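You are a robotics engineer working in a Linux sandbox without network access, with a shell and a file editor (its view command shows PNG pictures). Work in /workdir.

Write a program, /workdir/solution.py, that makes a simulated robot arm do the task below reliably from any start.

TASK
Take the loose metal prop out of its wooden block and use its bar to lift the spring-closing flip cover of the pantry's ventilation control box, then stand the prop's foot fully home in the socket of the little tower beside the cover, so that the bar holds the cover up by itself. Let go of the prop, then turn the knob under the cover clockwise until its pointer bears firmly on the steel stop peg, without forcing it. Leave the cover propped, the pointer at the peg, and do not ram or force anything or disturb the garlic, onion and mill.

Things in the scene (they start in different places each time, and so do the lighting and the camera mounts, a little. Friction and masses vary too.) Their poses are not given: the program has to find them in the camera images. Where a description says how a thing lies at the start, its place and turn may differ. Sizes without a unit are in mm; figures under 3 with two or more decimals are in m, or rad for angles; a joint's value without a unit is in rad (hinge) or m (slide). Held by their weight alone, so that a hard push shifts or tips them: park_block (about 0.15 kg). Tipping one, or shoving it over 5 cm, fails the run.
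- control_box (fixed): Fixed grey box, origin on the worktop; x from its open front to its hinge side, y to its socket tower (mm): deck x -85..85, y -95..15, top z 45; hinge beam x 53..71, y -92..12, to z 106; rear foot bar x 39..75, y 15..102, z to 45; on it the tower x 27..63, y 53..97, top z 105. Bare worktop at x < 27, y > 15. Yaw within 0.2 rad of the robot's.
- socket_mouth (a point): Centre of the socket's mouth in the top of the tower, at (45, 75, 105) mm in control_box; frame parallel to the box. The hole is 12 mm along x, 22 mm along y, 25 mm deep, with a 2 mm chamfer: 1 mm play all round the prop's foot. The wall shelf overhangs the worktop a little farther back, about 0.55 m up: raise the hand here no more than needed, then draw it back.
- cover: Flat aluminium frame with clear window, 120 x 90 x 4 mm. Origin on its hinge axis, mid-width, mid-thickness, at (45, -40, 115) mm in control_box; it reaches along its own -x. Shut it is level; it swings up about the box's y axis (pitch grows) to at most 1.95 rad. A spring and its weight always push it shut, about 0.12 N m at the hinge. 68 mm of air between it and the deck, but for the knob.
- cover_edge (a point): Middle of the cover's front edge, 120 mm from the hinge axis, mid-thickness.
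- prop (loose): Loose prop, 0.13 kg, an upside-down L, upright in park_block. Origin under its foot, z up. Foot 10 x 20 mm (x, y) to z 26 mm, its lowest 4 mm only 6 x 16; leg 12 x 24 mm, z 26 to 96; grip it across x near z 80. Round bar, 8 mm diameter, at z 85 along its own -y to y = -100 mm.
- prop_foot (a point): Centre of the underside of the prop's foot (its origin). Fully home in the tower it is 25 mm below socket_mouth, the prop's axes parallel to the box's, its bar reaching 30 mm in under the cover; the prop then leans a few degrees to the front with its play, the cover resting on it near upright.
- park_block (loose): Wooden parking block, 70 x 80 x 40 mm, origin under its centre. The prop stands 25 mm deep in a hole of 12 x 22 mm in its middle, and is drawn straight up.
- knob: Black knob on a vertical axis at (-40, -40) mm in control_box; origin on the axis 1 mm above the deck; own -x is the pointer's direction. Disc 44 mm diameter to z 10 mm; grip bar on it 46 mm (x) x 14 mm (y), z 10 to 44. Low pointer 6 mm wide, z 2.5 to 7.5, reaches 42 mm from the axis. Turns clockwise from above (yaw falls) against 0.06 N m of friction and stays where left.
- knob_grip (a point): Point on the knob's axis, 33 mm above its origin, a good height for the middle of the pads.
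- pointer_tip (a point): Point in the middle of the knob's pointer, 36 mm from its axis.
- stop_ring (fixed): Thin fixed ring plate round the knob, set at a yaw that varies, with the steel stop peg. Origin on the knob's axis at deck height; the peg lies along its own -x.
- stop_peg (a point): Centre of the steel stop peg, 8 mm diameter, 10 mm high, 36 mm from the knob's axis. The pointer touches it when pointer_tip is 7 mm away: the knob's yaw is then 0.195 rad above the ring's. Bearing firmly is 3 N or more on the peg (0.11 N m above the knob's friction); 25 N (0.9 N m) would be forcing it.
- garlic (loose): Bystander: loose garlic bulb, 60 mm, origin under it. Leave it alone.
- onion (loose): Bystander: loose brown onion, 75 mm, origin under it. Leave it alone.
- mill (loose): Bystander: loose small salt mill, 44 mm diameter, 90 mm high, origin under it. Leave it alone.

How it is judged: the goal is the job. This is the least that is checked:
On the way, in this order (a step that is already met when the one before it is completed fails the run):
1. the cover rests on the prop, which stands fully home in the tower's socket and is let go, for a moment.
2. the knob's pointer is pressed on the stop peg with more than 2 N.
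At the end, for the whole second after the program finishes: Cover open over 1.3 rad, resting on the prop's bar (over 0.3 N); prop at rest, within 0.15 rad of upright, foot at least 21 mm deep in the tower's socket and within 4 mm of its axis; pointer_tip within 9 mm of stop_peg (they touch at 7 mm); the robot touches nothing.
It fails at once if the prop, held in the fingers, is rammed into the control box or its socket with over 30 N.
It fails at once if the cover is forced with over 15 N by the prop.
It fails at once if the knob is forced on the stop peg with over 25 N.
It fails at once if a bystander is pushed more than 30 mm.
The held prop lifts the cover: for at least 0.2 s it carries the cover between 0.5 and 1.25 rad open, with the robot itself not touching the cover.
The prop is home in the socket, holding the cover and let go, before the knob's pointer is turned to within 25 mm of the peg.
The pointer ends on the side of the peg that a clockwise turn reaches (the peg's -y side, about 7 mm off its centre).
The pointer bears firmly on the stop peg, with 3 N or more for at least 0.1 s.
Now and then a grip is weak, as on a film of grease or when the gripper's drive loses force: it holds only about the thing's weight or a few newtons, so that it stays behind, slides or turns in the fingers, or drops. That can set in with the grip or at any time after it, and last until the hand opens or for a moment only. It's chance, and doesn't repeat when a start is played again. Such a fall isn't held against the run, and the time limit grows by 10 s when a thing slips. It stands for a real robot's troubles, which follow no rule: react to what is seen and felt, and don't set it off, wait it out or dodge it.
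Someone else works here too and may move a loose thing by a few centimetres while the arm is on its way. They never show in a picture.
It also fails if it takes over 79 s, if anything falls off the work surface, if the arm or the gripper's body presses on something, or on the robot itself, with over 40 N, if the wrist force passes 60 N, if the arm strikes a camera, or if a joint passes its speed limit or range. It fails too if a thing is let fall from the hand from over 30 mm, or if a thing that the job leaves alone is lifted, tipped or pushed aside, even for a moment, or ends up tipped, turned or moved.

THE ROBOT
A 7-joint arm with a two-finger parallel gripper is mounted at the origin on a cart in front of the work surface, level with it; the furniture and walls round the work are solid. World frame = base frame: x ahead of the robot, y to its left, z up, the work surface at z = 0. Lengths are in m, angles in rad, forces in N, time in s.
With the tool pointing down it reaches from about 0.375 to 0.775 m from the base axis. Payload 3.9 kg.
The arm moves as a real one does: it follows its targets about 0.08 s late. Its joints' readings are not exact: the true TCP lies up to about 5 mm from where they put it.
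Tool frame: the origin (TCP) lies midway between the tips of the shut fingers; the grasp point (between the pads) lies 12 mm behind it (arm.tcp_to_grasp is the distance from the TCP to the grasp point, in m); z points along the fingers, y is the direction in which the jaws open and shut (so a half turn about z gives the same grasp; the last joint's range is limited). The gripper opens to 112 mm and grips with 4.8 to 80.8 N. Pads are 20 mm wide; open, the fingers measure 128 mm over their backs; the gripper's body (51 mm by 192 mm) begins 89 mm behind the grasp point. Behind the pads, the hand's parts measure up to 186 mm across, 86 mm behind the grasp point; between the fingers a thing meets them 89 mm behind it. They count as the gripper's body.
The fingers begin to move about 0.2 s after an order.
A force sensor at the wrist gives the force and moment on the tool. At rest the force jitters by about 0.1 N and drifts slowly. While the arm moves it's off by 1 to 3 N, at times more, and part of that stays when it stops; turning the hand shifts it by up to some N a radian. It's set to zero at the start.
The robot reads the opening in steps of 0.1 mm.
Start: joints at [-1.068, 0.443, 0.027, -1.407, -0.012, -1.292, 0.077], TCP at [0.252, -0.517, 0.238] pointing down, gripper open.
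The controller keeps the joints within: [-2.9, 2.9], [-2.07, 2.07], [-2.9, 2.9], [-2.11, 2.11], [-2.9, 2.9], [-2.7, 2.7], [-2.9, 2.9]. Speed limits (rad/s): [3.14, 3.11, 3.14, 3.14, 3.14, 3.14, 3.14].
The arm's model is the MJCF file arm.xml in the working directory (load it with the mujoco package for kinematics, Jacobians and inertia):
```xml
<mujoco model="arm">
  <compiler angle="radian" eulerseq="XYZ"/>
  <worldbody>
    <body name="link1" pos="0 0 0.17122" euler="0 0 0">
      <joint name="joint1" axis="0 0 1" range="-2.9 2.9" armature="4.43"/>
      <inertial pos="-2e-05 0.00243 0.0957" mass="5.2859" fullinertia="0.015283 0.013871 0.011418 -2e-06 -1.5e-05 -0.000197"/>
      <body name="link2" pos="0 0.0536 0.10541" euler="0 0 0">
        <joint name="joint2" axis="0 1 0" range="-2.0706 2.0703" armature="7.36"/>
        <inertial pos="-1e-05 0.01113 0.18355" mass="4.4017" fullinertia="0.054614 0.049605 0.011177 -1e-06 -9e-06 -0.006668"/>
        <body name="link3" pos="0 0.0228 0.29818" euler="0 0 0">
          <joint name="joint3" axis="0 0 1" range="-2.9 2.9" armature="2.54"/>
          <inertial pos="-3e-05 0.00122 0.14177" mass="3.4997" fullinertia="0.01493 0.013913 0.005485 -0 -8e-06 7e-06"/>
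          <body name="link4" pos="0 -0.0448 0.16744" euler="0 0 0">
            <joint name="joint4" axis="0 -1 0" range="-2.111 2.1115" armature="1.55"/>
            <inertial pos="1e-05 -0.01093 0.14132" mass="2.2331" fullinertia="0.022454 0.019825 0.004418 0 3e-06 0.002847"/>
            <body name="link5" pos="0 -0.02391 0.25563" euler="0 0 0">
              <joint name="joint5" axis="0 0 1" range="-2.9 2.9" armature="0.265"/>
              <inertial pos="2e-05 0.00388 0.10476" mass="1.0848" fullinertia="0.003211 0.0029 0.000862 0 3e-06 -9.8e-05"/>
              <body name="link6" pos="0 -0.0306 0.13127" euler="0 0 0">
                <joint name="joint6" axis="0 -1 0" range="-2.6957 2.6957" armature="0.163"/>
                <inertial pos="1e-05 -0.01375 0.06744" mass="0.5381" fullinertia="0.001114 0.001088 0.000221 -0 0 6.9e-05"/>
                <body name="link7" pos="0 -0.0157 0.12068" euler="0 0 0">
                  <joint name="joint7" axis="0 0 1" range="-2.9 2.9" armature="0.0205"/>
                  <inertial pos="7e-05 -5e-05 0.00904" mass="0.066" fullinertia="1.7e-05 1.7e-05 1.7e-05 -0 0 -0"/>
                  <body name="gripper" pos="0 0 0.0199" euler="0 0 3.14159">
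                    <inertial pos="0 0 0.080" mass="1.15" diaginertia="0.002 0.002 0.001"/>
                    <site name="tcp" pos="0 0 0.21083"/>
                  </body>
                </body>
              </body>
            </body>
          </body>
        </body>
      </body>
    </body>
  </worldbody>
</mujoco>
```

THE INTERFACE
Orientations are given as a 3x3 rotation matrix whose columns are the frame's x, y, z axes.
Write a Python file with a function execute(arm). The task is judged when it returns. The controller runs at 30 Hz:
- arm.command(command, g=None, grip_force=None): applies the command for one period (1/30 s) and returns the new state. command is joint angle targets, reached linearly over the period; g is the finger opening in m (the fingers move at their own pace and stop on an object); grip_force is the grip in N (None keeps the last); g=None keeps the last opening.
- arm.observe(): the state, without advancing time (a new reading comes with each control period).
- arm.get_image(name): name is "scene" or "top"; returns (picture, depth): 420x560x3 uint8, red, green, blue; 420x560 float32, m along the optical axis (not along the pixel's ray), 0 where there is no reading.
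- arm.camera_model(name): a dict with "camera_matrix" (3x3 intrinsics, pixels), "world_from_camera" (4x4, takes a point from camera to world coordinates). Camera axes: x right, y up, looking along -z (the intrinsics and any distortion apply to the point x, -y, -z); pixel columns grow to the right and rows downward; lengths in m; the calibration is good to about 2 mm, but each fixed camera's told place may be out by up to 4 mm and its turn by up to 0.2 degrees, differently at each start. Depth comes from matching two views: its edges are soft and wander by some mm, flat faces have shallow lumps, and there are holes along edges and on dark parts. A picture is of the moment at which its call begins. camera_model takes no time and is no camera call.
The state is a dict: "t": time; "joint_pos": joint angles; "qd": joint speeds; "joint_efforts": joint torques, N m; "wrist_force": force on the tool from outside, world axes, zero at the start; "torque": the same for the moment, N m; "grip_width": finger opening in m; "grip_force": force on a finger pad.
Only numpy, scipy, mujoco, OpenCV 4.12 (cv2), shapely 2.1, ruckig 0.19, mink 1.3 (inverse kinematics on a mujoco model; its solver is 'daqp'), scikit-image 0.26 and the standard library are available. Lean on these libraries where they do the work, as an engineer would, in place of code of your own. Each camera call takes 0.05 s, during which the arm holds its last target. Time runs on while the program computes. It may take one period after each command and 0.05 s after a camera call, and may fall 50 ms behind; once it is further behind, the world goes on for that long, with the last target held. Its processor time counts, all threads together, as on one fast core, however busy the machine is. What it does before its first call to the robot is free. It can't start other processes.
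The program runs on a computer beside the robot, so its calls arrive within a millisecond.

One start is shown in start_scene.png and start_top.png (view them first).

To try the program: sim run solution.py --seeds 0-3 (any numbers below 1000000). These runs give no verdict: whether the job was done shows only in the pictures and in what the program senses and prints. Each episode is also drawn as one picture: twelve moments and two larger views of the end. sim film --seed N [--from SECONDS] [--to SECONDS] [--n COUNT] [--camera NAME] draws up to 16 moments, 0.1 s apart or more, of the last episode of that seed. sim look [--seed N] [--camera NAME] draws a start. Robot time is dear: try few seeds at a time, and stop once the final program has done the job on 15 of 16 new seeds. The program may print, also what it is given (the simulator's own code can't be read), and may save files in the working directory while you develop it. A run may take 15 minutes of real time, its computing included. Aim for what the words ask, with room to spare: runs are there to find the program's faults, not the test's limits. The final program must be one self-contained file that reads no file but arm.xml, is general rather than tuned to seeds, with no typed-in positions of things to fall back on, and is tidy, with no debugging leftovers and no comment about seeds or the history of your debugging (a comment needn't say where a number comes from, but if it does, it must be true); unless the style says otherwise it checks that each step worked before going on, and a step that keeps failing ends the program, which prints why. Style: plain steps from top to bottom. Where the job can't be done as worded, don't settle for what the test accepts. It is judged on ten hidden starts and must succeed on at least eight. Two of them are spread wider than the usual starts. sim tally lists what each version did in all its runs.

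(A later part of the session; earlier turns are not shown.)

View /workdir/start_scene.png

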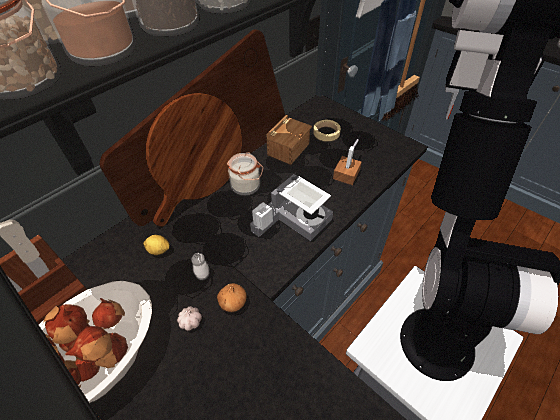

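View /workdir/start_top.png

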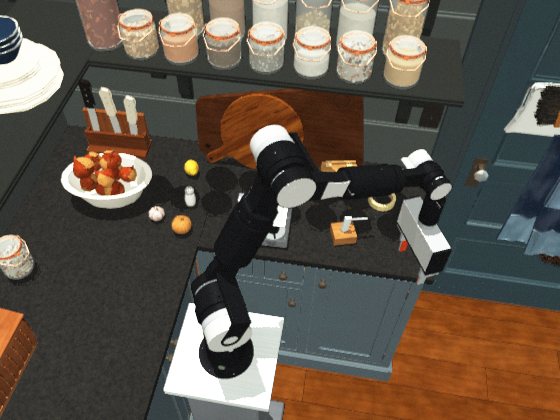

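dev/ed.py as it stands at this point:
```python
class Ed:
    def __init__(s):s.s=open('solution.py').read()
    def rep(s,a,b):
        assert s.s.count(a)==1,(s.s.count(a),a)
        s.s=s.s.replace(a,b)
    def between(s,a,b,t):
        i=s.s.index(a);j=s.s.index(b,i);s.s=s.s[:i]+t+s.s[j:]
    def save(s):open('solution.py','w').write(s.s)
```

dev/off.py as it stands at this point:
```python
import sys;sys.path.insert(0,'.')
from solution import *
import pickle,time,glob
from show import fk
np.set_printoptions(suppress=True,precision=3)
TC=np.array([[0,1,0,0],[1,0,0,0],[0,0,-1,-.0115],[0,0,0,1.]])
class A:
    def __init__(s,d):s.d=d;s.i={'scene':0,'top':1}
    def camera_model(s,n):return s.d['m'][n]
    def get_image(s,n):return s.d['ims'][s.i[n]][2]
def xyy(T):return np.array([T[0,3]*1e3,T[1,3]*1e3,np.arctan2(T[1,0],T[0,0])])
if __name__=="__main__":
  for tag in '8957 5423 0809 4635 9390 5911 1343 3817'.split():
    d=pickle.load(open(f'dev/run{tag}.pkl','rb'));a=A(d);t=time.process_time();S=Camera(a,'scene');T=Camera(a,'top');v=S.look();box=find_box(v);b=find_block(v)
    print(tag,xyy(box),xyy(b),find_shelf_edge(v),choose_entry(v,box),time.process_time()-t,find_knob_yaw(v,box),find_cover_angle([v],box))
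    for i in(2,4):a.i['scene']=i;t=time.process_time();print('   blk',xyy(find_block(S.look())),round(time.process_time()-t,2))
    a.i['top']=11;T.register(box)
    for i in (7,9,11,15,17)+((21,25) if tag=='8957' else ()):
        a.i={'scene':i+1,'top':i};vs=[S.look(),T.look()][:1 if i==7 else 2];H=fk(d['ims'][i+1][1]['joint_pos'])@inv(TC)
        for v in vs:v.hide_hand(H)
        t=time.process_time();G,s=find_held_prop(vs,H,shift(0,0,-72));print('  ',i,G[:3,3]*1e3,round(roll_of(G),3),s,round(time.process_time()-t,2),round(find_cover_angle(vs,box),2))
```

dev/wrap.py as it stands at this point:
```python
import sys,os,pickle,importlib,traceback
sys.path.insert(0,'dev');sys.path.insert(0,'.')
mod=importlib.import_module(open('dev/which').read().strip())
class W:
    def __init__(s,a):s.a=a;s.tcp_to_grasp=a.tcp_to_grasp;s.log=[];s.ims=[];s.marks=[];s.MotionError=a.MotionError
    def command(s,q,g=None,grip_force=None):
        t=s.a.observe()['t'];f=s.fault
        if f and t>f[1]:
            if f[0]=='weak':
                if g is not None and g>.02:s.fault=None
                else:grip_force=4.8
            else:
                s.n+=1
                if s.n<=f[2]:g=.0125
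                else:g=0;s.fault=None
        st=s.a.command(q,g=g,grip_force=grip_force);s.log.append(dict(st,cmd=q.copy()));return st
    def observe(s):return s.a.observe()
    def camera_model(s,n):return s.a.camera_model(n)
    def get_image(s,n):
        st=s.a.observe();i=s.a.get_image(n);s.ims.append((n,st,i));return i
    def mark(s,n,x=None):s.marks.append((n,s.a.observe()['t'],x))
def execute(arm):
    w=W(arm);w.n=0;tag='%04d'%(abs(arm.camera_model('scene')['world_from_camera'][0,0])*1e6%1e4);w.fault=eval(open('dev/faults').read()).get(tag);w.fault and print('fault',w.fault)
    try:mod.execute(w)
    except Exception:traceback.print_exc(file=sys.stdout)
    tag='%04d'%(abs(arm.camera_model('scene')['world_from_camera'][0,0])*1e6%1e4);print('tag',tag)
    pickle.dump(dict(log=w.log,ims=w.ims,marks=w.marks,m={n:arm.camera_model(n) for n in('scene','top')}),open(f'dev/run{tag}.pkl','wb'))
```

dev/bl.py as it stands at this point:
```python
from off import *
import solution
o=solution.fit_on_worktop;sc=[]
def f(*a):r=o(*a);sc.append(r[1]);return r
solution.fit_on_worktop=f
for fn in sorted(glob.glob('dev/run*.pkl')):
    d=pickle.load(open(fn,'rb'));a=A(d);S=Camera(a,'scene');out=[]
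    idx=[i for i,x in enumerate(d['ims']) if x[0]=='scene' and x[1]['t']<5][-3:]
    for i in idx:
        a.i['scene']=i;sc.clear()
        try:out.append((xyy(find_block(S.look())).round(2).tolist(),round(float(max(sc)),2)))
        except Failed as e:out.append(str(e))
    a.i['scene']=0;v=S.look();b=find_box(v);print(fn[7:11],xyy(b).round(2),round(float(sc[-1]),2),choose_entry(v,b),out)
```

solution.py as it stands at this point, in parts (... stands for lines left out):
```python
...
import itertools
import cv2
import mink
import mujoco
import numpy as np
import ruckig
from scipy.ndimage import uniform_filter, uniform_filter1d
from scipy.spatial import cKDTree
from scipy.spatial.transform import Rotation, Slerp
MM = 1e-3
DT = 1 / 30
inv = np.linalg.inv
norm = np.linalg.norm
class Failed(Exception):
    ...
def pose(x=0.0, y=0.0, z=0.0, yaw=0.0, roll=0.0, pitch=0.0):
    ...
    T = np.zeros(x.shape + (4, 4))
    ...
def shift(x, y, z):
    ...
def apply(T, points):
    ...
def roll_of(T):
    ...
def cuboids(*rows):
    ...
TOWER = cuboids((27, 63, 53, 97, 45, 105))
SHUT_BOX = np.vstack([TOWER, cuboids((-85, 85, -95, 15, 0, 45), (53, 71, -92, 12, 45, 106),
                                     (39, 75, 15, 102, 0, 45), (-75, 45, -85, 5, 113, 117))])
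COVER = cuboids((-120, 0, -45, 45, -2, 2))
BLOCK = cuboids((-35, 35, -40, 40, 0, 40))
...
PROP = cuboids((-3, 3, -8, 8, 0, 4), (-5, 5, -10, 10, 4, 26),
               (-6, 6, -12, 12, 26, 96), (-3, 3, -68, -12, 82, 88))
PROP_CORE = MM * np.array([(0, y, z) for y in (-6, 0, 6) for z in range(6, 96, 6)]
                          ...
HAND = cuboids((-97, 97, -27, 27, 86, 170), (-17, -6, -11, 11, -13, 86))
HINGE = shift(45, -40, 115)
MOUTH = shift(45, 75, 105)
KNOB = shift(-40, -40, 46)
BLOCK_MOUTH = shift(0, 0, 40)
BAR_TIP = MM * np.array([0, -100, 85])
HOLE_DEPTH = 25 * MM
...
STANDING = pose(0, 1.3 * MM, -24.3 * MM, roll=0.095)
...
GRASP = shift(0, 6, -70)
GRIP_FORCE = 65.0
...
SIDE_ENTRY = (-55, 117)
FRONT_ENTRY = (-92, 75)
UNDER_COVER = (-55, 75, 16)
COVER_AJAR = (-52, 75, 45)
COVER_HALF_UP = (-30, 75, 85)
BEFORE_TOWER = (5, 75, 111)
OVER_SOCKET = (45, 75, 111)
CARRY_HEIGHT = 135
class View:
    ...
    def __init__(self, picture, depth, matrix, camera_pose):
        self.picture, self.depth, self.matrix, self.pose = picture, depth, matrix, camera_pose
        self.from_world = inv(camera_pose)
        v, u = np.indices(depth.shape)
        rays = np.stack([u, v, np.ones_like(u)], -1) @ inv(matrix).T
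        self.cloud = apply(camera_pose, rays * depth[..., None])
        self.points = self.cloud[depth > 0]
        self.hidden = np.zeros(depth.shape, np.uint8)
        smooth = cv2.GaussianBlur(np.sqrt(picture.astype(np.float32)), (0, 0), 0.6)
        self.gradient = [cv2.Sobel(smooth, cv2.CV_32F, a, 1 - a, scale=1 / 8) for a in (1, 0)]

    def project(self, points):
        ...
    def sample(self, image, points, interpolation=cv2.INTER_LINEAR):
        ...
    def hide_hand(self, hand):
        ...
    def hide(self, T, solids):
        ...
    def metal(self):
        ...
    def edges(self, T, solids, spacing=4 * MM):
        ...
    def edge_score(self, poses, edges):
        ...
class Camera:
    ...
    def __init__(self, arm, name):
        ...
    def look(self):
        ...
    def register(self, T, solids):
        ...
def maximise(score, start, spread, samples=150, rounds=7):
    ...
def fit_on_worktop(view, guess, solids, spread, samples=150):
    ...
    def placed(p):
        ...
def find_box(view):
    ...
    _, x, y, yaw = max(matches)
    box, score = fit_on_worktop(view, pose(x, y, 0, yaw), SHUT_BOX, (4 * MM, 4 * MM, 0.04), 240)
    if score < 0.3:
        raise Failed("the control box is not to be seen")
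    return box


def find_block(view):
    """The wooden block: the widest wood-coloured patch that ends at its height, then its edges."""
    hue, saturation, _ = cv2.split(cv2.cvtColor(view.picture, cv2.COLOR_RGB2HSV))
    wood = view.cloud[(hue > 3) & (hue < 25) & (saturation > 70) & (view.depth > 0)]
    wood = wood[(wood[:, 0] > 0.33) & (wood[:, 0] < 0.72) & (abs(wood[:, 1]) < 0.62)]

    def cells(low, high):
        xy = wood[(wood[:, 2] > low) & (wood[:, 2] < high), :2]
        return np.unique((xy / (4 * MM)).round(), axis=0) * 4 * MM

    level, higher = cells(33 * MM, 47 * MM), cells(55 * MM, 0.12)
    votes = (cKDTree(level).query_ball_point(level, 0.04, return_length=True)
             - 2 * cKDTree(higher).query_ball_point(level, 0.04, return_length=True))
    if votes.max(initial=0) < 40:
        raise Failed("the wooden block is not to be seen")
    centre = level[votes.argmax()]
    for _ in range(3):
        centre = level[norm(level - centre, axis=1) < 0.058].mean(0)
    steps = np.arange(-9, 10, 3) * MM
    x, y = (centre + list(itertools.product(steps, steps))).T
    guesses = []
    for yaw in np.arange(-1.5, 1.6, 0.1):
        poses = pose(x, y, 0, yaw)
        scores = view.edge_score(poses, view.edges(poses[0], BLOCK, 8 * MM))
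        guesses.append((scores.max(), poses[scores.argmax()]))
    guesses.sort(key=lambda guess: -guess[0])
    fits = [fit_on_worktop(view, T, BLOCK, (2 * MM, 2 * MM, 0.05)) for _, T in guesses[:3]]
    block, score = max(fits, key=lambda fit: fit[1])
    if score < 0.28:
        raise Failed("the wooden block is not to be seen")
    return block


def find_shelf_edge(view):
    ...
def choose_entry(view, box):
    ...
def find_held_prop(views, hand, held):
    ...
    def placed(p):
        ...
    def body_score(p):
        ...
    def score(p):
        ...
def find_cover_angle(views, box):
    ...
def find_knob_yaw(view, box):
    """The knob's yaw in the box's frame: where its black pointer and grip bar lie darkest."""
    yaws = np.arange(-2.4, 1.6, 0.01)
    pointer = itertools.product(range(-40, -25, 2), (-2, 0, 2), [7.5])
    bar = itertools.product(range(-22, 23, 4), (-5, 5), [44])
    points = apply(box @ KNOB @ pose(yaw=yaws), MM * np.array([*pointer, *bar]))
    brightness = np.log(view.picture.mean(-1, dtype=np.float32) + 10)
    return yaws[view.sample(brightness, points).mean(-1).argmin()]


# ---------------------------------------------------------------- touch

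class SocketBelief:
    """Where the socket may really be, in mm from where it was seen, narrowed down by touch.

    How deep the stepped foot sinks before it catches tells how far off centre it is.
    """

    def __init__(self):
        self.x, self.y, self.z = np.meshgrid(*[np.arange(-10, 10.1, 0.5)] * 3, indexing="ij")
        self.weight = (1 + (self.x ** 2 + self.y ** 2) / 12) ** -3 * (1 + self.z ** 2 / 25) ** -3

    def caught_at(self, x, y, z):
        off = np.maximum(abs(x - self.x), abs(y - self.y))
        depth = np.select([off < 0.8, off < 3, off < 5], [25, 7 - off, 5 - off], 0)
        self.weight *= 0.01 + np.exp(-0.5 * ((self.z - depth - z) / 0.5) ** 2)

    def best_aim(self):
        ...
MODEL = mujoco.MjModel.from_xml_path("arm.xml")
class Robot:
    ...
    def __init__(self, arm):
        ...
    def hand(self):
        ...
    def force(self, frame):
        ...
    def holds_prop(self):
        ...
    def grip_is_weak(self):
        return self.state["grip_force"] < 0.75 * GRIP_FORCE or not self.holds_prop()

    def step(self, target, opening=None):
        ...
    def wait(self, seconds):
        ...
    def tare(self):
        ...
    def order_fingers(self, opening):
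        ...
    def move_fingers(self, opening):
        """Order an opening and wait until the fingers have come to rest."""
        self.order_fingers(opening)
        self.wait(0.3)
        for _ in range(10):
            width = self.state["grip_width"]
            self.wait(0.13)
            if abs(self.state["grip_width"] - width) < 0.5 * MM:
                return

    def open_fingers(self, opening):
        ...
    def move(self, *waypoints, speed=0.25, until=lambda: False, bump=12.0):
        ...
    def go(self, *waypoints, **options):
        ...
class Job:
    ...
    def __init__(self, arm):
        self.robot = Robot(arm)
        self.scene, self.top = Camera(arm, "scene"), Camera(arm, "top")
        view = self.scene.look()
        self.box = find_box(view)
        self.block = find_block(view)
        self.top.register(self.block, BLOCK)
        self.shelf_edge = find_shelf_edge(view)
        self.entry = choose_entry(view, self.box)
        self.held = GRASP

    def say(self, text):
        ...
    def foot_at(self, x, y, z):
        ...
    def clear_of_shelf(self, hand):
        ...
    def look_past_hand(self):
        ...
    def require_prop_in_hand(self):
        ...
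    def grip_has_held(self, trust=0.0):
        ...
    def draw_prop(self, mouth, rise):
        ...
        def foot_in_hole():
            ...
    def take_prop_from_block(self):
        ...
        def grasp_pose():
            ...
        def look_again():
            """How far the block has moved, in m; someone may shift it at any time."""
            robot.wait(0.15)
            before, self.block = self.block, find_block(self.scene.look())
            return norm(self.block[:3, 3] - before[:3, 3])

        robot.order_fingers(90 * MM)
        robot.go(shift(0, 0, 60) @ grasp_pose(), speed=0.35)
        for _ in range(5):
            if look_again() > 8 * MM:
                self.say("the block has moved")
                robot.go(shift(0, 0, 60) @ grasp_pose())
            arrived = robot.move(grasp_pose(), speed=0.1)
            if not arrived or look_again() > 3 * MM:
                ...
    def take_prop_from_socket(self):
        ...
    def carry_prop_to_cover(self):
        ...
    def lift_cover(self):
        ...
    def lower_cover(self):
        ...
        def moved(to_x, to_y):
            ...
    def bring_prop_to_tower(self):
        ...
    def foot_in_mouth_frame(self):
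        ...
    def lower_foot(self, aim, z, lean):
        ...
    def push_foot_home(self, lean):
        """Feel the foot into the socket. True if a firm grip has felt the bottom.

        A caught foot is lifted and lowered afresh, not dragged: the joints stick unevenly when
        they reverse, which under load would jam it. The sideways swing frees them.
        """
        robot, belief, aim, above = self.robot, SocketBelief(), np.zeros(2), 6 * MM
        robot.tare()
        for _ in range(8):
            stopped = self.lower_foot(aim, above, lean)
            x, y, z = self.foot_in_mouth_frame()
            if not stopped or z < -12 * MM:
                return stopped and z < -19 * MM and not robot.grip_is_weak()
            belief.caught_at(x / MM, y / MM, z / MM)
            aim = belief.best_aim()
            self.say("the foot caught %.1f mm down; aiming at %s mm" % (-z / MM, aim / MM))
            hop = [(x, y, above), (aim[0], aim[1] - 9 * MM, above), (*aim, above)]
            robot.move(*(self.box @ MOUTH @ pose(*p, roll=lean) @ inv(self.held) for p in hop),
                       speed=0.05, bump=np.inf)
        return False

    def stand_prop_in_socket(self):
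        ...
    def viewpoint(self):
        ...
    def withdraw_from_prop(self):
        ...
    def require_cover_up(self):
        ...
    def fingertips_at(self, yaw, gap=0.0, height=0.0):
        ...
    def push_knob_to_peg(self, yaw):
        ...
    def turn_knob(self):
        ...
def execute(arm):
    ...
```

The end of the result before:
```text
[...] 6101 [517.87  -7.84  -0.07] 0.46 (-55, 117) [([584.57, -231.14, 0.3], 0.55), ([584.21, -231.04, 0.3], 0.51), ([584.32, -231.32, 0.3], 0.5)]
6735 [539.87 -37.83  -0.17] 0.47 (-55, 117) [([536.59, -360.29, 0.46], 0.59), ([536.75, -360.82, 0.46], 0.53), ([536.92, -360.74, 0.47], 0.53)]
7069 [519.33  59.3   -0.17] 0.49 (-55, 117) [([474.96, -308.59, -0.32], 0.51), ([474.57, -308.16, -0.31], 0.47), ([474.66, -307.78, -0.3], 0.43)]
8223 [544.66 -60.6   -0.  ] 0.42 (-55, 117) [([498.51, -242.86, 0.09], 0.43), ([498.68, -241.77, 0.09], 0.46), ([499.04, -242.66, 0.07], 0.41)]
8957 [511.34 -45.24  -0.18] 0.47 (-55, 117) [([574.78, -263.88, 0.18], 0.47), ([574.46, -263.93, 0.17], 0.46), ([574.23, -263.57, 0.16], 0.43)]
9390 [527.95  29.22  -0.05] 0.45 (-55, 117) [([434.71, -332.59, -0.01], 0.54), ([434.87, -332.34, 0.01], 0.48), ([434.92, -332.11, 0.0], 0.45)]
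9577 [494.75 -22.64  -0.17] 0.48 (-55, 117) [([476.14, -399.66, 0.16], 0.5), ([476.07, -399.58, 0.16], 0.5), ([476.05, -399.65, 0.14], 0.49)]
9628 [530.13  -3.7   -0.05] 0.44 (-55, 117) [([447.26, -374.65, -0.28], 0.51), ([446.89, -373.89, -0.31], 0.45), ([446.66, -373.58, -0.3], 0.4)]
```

```bash
cd /workdir; python - <<'E'
import sys;sys.path.insert(0,'dev')
from ed import Ed
e=Ed()
e.rep("    How deep the stepped foot sinks before it catches tells how far off centre it is.","    Up to 3 mm off centre the foot's narrow tip enters and its step catches, 4 mm down;\n    farther off the tip itself catches.")
e.rep("np.select([off < 0.8, off < 3, off < 5], [25, 7 - off, 5 - off], 0)","np.select([off < 1, off < 3.2], [25, 4.2], 0.2)")
e.rep("/ 0.5) ** 2)","/ 0.6) ** 2)")
e.rep("(1 + (self.x ** 2 + self.y ** 2) / 12) ** -3 * (1 + self.z ** 2 / 25) ** -3","(1 + (self.x ** 2 + self.y ** 2) / 10) ** -3 * (1 + self.z ** 2 / 16) ** -3")
e.rep("            hop = [","            above = min(6 * MM, z + 8 * MM)\n            hop = [")
e.rep("for _ in range(8):\n            stopped","for _ in range(10):\n            stopped")
e.rep('''        smooth = cv2.GaussianBlur(np.sqrt(picture.astype(np.float32)), (0, 0), 0.6)
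''','''        self.take_edges_from(np.sqrt(picture.astype(np.float32)))

    def take_edges_from(self, image):
        smooth = cv2.GaussianBlur(image, (0, 0), 0.6)
''')
e.rep("    steps = np.arange(-9",'''
    # Redness outlines the block even where the hand's shadow falls on it.
    colours = view.picture.astype(np.float32)
    redness = (colours[..., 0] - colours[..., 2]) / (colours[..., 0] + colours[..., 2] + 20)
    view.take_edges_from(np.dstack([np.sqrt(colours), 18 * np.clip(redness, 0.05, 0.35)]))
    steps = np.arange(-9''')
e.save()
E
python dev/bl.py
cat > dev/kin.py <<'E'
from off import *
class K:
    tcp_to_grasp=.0115
    def __init__(s):s.q=np.array([-1.068,.443,.027,-1.407,-.012,-1.292,.077]);s.Q=[]
    def observe(s):return dict(t=0,joint_pos=s.q,wrist_force=np.zeros(3),grip_width=.012,grip_force=65)
    def command(s,q,**k):s.q=q.copy();s.Q.append(s.q);return s.observe()
for bx,by,byaw,kx,ky,kyaw,en in [(.46,0,.2,.41,-.2,.7,SIDE_ENTRY),(.46,0,.2,.41,-.2,-.7,FRONT_ENTRY),(.46,-.1,-.2,.62,-.48,.8,SIDE_ENTRY),(.48,.08,.2,.40,-.15,0,FRONT_ENTRY),(.45,.0,0,.39,-.2,0,SIDE_ENTRY),(.62,.16,-.25,.42,-.5,-.8,SIDE_ENTRY),(.62,.16,.25,.42,-.5,1.2,FRONT_ENTRY)]:
    a=K();j=Job.__new__(Job);r=j.robot=Robot(a);j.box=pose(bx,by,0,byaw);j.held=GRASP;j.shelf_edge=.597;j.entry=en;E=[];o=r.step
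    def st(*x,**k):o(*x,**k);e=r.reach.compute_error(r.commanded);E.append([norm(e[:3])*1e3,norm(e[3:])])
    r.step=st;out={}
    def rec(n):out[n]=np.max(E,0).round(2).tolist();E.clear()
    try:
        g=pose(kx,ky,0,kyaw)@BLOCK_MOUTH@STANDING@inv(GRASP);r.go(shift(0,0,60)@g,speed=.35);r.go(g);r.go(shift(0,0,45)@g);rec('grasp')
        j.top=type('T',(),{'register':lambda *a:0})();j.carry_prop_to_cover();r.go(j.foot_at(*en,16));rec('entry');r.go(*[j.foot_at(*p) for p in(UNDER_COVER,COVER_AJAR,BEFORE_TOWER,OVER_SOCKET)]);rec('lift')
        r.go(j.viewpoint());r.go(j.fingertips_at(.7,.012,.1),j.fingertips_at(.7,.012));r.go(*[j.fingertips_at(y) for y in np.arange(.7,-1.7,-.2)]);r.go(j.viewpoint());rec('knob')
    except Failed as e:print(e)
    Q=np.array(a.Q);print((bx,by,byaw),out,'q7',Q[:,6].min().round(2),Q[:,6].max().round(2),'v',abs(np.diff(Q,axis=0)).max()*30//.01/100)
E
python dev/kin.py
```

```text
0809 [480.83  28.15  -0.16] 0.49 (-55, 117) [([578.1, -249.59, -0.01], 0.55), ([578.09, -249.51, -0.01], 0.55), ([578.43, -249.2, 0.01], 0.51)]
1343 [512.87  27.84   0.16] 0.45 (-55, 117) [([499.04, -247.67, 0.33], 0.61), ([498.26, -246.91, 0.33], 0.53), ([498.92, -247.54, 0.32], 0.52)]
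1419 [493.2   28.17   0.13] 0.44 (-55, 117) [([554.97, -175.36, 0.18], 0.48), ([553.01, -171.29, 0.21], 0.41), ([554.16, -171.88, 0.21], 0.39)]
2155 [594.8  141.73   0.1 ] 0.46 (-92, 75) [([543.61, -237.21, -0.44], 0.56), ([543.75, -236.72, -0.42], 0.51), ([543.67, -235.93, -0.43], 0.44)]
2997 [505.87  59.74  -0.12] 0.46 (-55, 117) [([446.6, -444.02, -0.28], 0.56), ([446.27, -443.54, -0.27], 0.51), ([446.2, -443.47, -0.27], 0.5)]
3520 [547.27  60.73  -0.16] 0.43 (-55, 117) [([519.81, -355.61, 0.14], 0.59), ([519.75, -355.65, 0.14], 0.59), ([515.39, -341.95, 0.19], 0.31)]
3741 [522.12 -41.44  -0.13] 0.44 (-55, 117) [([480.93, -352.02, -0.41], 0.56), ([481.35, -352.38, -0.41], 0.47), ([481.36, -352.24, -0.4], 0.43)]
3817 [557.05  27.8    0.02] 0.47 (-55, 117) [([514.44, -259.77, -0.15], 0.54), ([513.78, -258.41, -0.15], 0.41), ([513.8, -258.42, -0.15], 0.38)]
4635 [542.52  22.25  -0.16] 0.46 (-55, 117) [([428.41, -155.41, 0.08], 0.57), ([428.13, -155.11, 0.07], 0.48), ([427.7, -155.59, 0.07], 0.47)]
5051 [498.44  81.14  -0.16] 0.47 (-92, 75) [([527.09, -217.26, -0.04], 0.57), ([526.89, -216.65, -0.03], 0.5), ([526.71, -216.48, -0.03], 0.48)]
5068 [535.76  61.05  -0.09] 0.47 (-55, 117) [([535.2, -427.47, -0.27], 0.54), ([535.08, -426.91, -0.27], 0.45), ([534.62, -426.54, -0.25], 0.43)]
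5423 [547.02  54.75  -0.08] 0.47 (-55, 117) [([524.17, -353.02, -0.31], 0.55), ([524.35, -353.06, -0.31], 0.5), ([523.98, -352.71, -0.29], 0.47)]
5911 [531.03  30.17  -0.11] 0.48 (-55, 117) [([529.34, -390.95, -0.36], 0.52), ([528.48, -390.17, -0.36], 0.42), ([529.06, -390.84, -0.35], 0.37)]
6101 [517.87  -7.84  -0.07] 0.46 (-55, 117) [([584.43, -231.24, 0.3], 0.59), ([584.1, -231.19, 0.3], 0.54), ([584.13, -231.39, 0.3], 0.52)]
6735 [539.87 -37.83  -0.17] 0.47 (-55, 117) [([536.63, -360.45, 0.46], 0.63), ([536.91, -360.71, 0.47], 0.6), ([536.86, -360.69, 0.46], 0.6)]
7069 [519.33  59.3   -0.17] 0.49 (-55, 117) [([474.48, -308.3, -0.32], 0.57), ([474.4, -308.16, -0.32], 0.52), ([474.43, -308.05, -0.32], 0.48)]
8223 [544.66 -60.6   -0.  ] 0.42 (-55, 117) [([498.41, -242.88, 0.09], 0.46), ([498.67, -242.58, 0.08], 0.48), ([498.16, -240.79, 0.08], 0.43)]
8957 [511.34 -45.24  -0.18] 0.47 (-55, 117) [([574.51, -263.79, 0.18], 0.52), ([574.28, -263.8, 0.17], 0.51), ([573.95, -263.33, 0.16], 0.47)]
9390 [527.95  29.22  -0.05] 0.45 (-55, 117) [([434.5, -332.4, -0.01], 0.59), ([434.75, -332.33, 0.0], 0.52), ([434.57, -332.01, -0.0], 0.5)]
9577 [494.75 -22.64  -0.17] 0.48 (-55, 117) [([476.15, -399.47, 0.15], 0.52), ([476.14, -399.45, 0.15], 0.52), ([475.83, -399.69, 0.14], 0.52)]
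9628 [530.13  -3.7   -0.05] 0.44 (-55, 117) [([446.98, -374.49, -0.29], 0.56), ([446.82, -373.92, -0.3], 0.5), ([446.93, -373.5, -0.28], 0.45)]
(0.46, 0, 0.2) {'grasp': [0.0, 0.0], 'entry': [1.22, 0.04], 'lift': [1.25, 0.04], 'knob': [0.38, 0.01]} q7 -1.12 1.73 v 1.59
(0.46, 0, 0.2) {'grasp': [0.0, 0.0], 'entry': [4.29, 0.14], 'lift': [4.28, 0.14], 'knob': [0.38, 0.01]} q7 -1.12 1.75 v 1.65
(0.46, -0.1, -0.2) {'grasp': [0.01, 0.0], 'entry': [0.0, 0.0], 'lift': [0.0, 0.0], 'knob': [0.33, 0.01]} q7 -0.92 1.92 v 1.62
(0.48, 0.08, 0.2) {'grasp': [0.0, 0.0], 'entry': [1.11, 0.04], 'lift': [1.1, 0.04], 'knob': [0.0, 0.0]} q7 -0.94 1.81 v 1.58
(0.45, 0.0, 0) {'grasp': [0.0, 0.0], 'entry': [0.16, 0.01], 'lift': [0.59, 0.02], 'knob': [1.98, 0.07]} q7 -0.91 1.95 v 1.6
(0.62, 0.16, -0.25) {'grasp': [0.0, 0.0], 'entry': [0.0, 0.0], 'lift': [0.0, 0.0], 'knob': [0.0, 0.0]} q7 -0.32 2.39 v 1.93
(0.62, 0.16, 0.25) {'grasp': [0.0, 0.0], 'entry': [0.0, 0.0], 'lift': [0.0, 0.0], 'knob': [0.0, 0.0]} q7 -0.87 1.78 v 1.51
```

```bash
cd /workdir; python - <<'E'
import sys;sys.path.insert(0,'dev')
from ed import Ed
e=Ed()
e.rep("def find_block(view):","def find_block(view, box):")
e.rep("    steps = np.arange(-9","    view.hide(box, SHUT_BOX + [-3 * MM, 3 * MM])\n    steps = np.arange(-9")
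e.rep("if score < 0.28:","if score < 0.2:")
e.rep("self.block = find_block(view)","self.block = find_block(view, self.box)")
e.rep("        self.entry = choose_entry(view, self.box)\n","        self.entry = choose_entry(view, self.box)\n")
e.rep('''"""How far the block has moved, in m; someone may shift it at any time."""''','''"""Someone may shift loose things at any time. Returns how far the block has moved."""''')
e.rep('''            before, self.block = self.block, find_block(self.scene.look())
''','''            view = self.scene.look()
            self.entry = choose_entry(view, self.box)
            before, self.block = self.block, find_block(view, self.box)
''')
e.rep("look_again() > 3 * MM","look_again() > 4 * MM")
e.rep("0.75 * GRIP_FORCE","0.85 * GRIP_FORCE")
e.save()
s=open('dev/wrap.py').read()
s=s.replace("if f[0]=='weak':","if f[0] in('weak','grease'):").replace(";return st\n",";return dict(st,grip_force=65.) if f and f[0]=='grease' and t>f[1] and st['grip_force']>1 else st\n",1)
s=s.replace("f=s.fault\n","f=s.fault\n        if f and f[0]=='open' and t>f[1] and not s.n and s.a.observe()['grip_force']<60:f=None\n")
open('dev/wrap.py','w').write(s)
E
sed -i 's/find_block(S.look())/find_block(S.look(),bx)/; s/S=Camera(a,.scene.);out=\[\]/S=Camera(a,"scene");out=[];bx=find_box(S.look())/' dev/bl.py; python dev/bl.py | grep '1419\|8957\|8223\|3817\|2155'
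echo "{'1343':('grease',9.5),'3817':('open',9.5,2),'4635':('open',14.0,2),'5423':('weak',17.0)}" > dev/faults; sim run dev/wrap.py --seeds 18,21,1,3,4,5 | grep -v 'printed\|drawn'
```

```text
1419 [493.2   28.17   0.13] 0.44 (-55, 117) [([554.17, -172.2, 0.2], 0.42), ([552.99, -171.61, 0.2], 0.37), ([554.35, -172.47, 0.2], 0.35)]
2155 [594.8  141.73   0.1 ] 0.46 (-92, 75) [([543.61, -237.21, -0.44], 0.56), ([543.75, -236.72, -0.42], 0.51), ([543.67, -235.93, -0.43], 0.44)]
3817 [557.05  27.8    0.02] 0.47 (-55, 117) [([514.44, -259.77, -0.15], 0.54), ([513.78, -258.41, -0.15], 0.41), ([513.8, -258.42, -0.15], 0.38)]
8223 [544.66 -60.6   -0.  ] 0.42 (-55, 117) [([498.1, -241.95, 0.1], 0.45), ([498.3, -241.73, 0.09], 0.48), ([498.09, -240.93, 0.09], 0.42)]
8957 [511.34 -45.24  -0.18] 0.47 (-55, 117) [([574.59, -264.15, 0.18], 0.48), ([574.4, -264.19, 0.17], 0.46), ([574.13, -264.03, 0.17], 0.43)]
seed 18: ran (43.95 s, 1.73 s of it while the program computed)
  peaks (forces smoothed over 0.04 s; joint_speed as a share of its limit): {'wrist_N': 22.61, 'joint_speed': 0.62}
     18.4 s  the foot caught 4.6 mm down; aiming at [0.  1.5] mm
     20.8 s  the foot caught 4.7 mm down; aiming at [-1.5  0. ] mm
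     23.0 s  the foot caught 4.8 mm down; aiming at [-1.  2.] mm
     31.8 s  the cover stands at 1.50 rad
     42.2 s  the knob went from 0.40 to -1.05 rad
     42.6 s  the cover stands at 1.50 rad
     42.6 s  done
    tag 6735
seed 21: ran (43.98 s, 1.59 s of it while the program computed)
  peaks (forces smoothed over 0.04 s; joint_speed as a share of its limit): {'wrist_N': 33.15, 'joint_speed': 0.62}
     18.4 s  the foot caught 5.2 mm down; aiming at [-1.5  0. ] mm
     20.6 s  the foot caught 5.1 mm down; aiming at [1.  1.5] mm
     22.9 s  the foot caught 5.6 mm down; aiming at [2. 0.] mm
     31.8 s  the cover stands at 1.47 rad
     42.3 s  the knob went from 0.25 to -1.26 rad
     42.7 s  the cover stands at 1.50 rad
     42.7 s  done
    tag 3520
seed 1: ran (57.48 s, 2.88 s of it while the program computed)
  peaks (forces smoothed over 0.04 s; joint_speed as a share of its limit): {'wrist_N': 26.52, 'joint_speed': 0.63}
    fault ('grease', 9.5)
     12.7 s  the grip gave: 65 N, the prop has rolled 0.22 rad
     12.7 s  shutting the cover again to take a new grip
     25.3 s  the grip does not hold (6 N); letting go to grip again
     45.3 s  the cover stands at 1.47 rad
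     55.7 s  the knob went from 0.35 to -1.15 rad
     56.1 s  the cover stands at 1.50 rad
     56.1 s  done
    tag 1343
seed 3: ran (31.45 s, 1.97 s of it while the program computed)
  peaks (forces smoothed over 0.04 s; joint_speed as a share of its limit): {'wrist_N': 13.89, 'joint_speed': 0.34}
    fault ('open', 9.5, 2)
     15.4 s  the foot did not go into the socket
     18.9 s  the foot caught -3.7 mm down; aiming at [-0.5  0. ] mm
     19.9 s  the foot caught -3.7 mm down; aiming at [-3.  0.] mm
     20.8 s  the foot caught -3.7 mm down; aiming at [-3.  0.] mm
     21.7 s  the foot caught -3.7 mm down; aiming at [-3.  0.] mm
     22.7 s  the foot caught -3.7 mm down; aiming at [-3.  0.] mm
     23.6 s  the foot caught -3.7 mm down; aiming at [-3.  0.] mm
     24.5 s  the foot caught -3.7 mm down; aiming at [-3.  0.] mm
     25.5 s  the foot caught -3.7 mm down; aiming at [-3.  0.] mm
     26.4 s  the foot caught -3.7 mm down; aiming at [-3.  0.] mm
     27.3 s  the foot caught -3.7 mm down; aiming at [-3.  0.] mm
     29.4 s  the foot did not go into the socket
    stopped: the hand bumped into something at [0.569 0.09  0.185] m
    tag 3817
seed 4: ran (64.68 s, 3.15 s of it while the program computed)
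  peaks (forces smoothed over 0.04 s; joint_speed as a share of its limit): {'wrist_N': 29.87, 'joint_speed': 0.62}
    fault ('open', 14.0, 2)
     14.3 s  the grip gave: 3 N, the prop has rolled 0.00 rad
     14.3 s  shutting the cover again to take a new grip
     23.0 s  the foot caught 4.3 mm down; aiming at [0.  1.5] mm
     24.9 s  the foot caught 0.7 mm down; aiming at [ 0. -2.] mm
     43.7 s  the foot caught 4.8 mm down; aiming at [-1.5  0. ] mm
     52.6 s  the cover stands at 1.47 rad
     62.9 s  the knob went from 0.26 to -1.22 rad
     63.3 s  the cover stands at 1.47 rad
     63.3 s  done
    tag 4635
seed 5: ran (38.15 s, 1.83 s of it while the program computed)
  peaks (forces smoothed over 0.04 s; joint_speed as a share of its limit): {'wrist_N': 29.87, 'joint_speed': 0.62}
    fault ('weak', 17.0)
     25.4 s  the cover stands at 1.50 rad
     36.5 s  the knob went from 0.55 to -1.28 rad
     36.9 s  the cover stands at 1.50 rad
     36.9 s  done
    tag 5423
6 run
```

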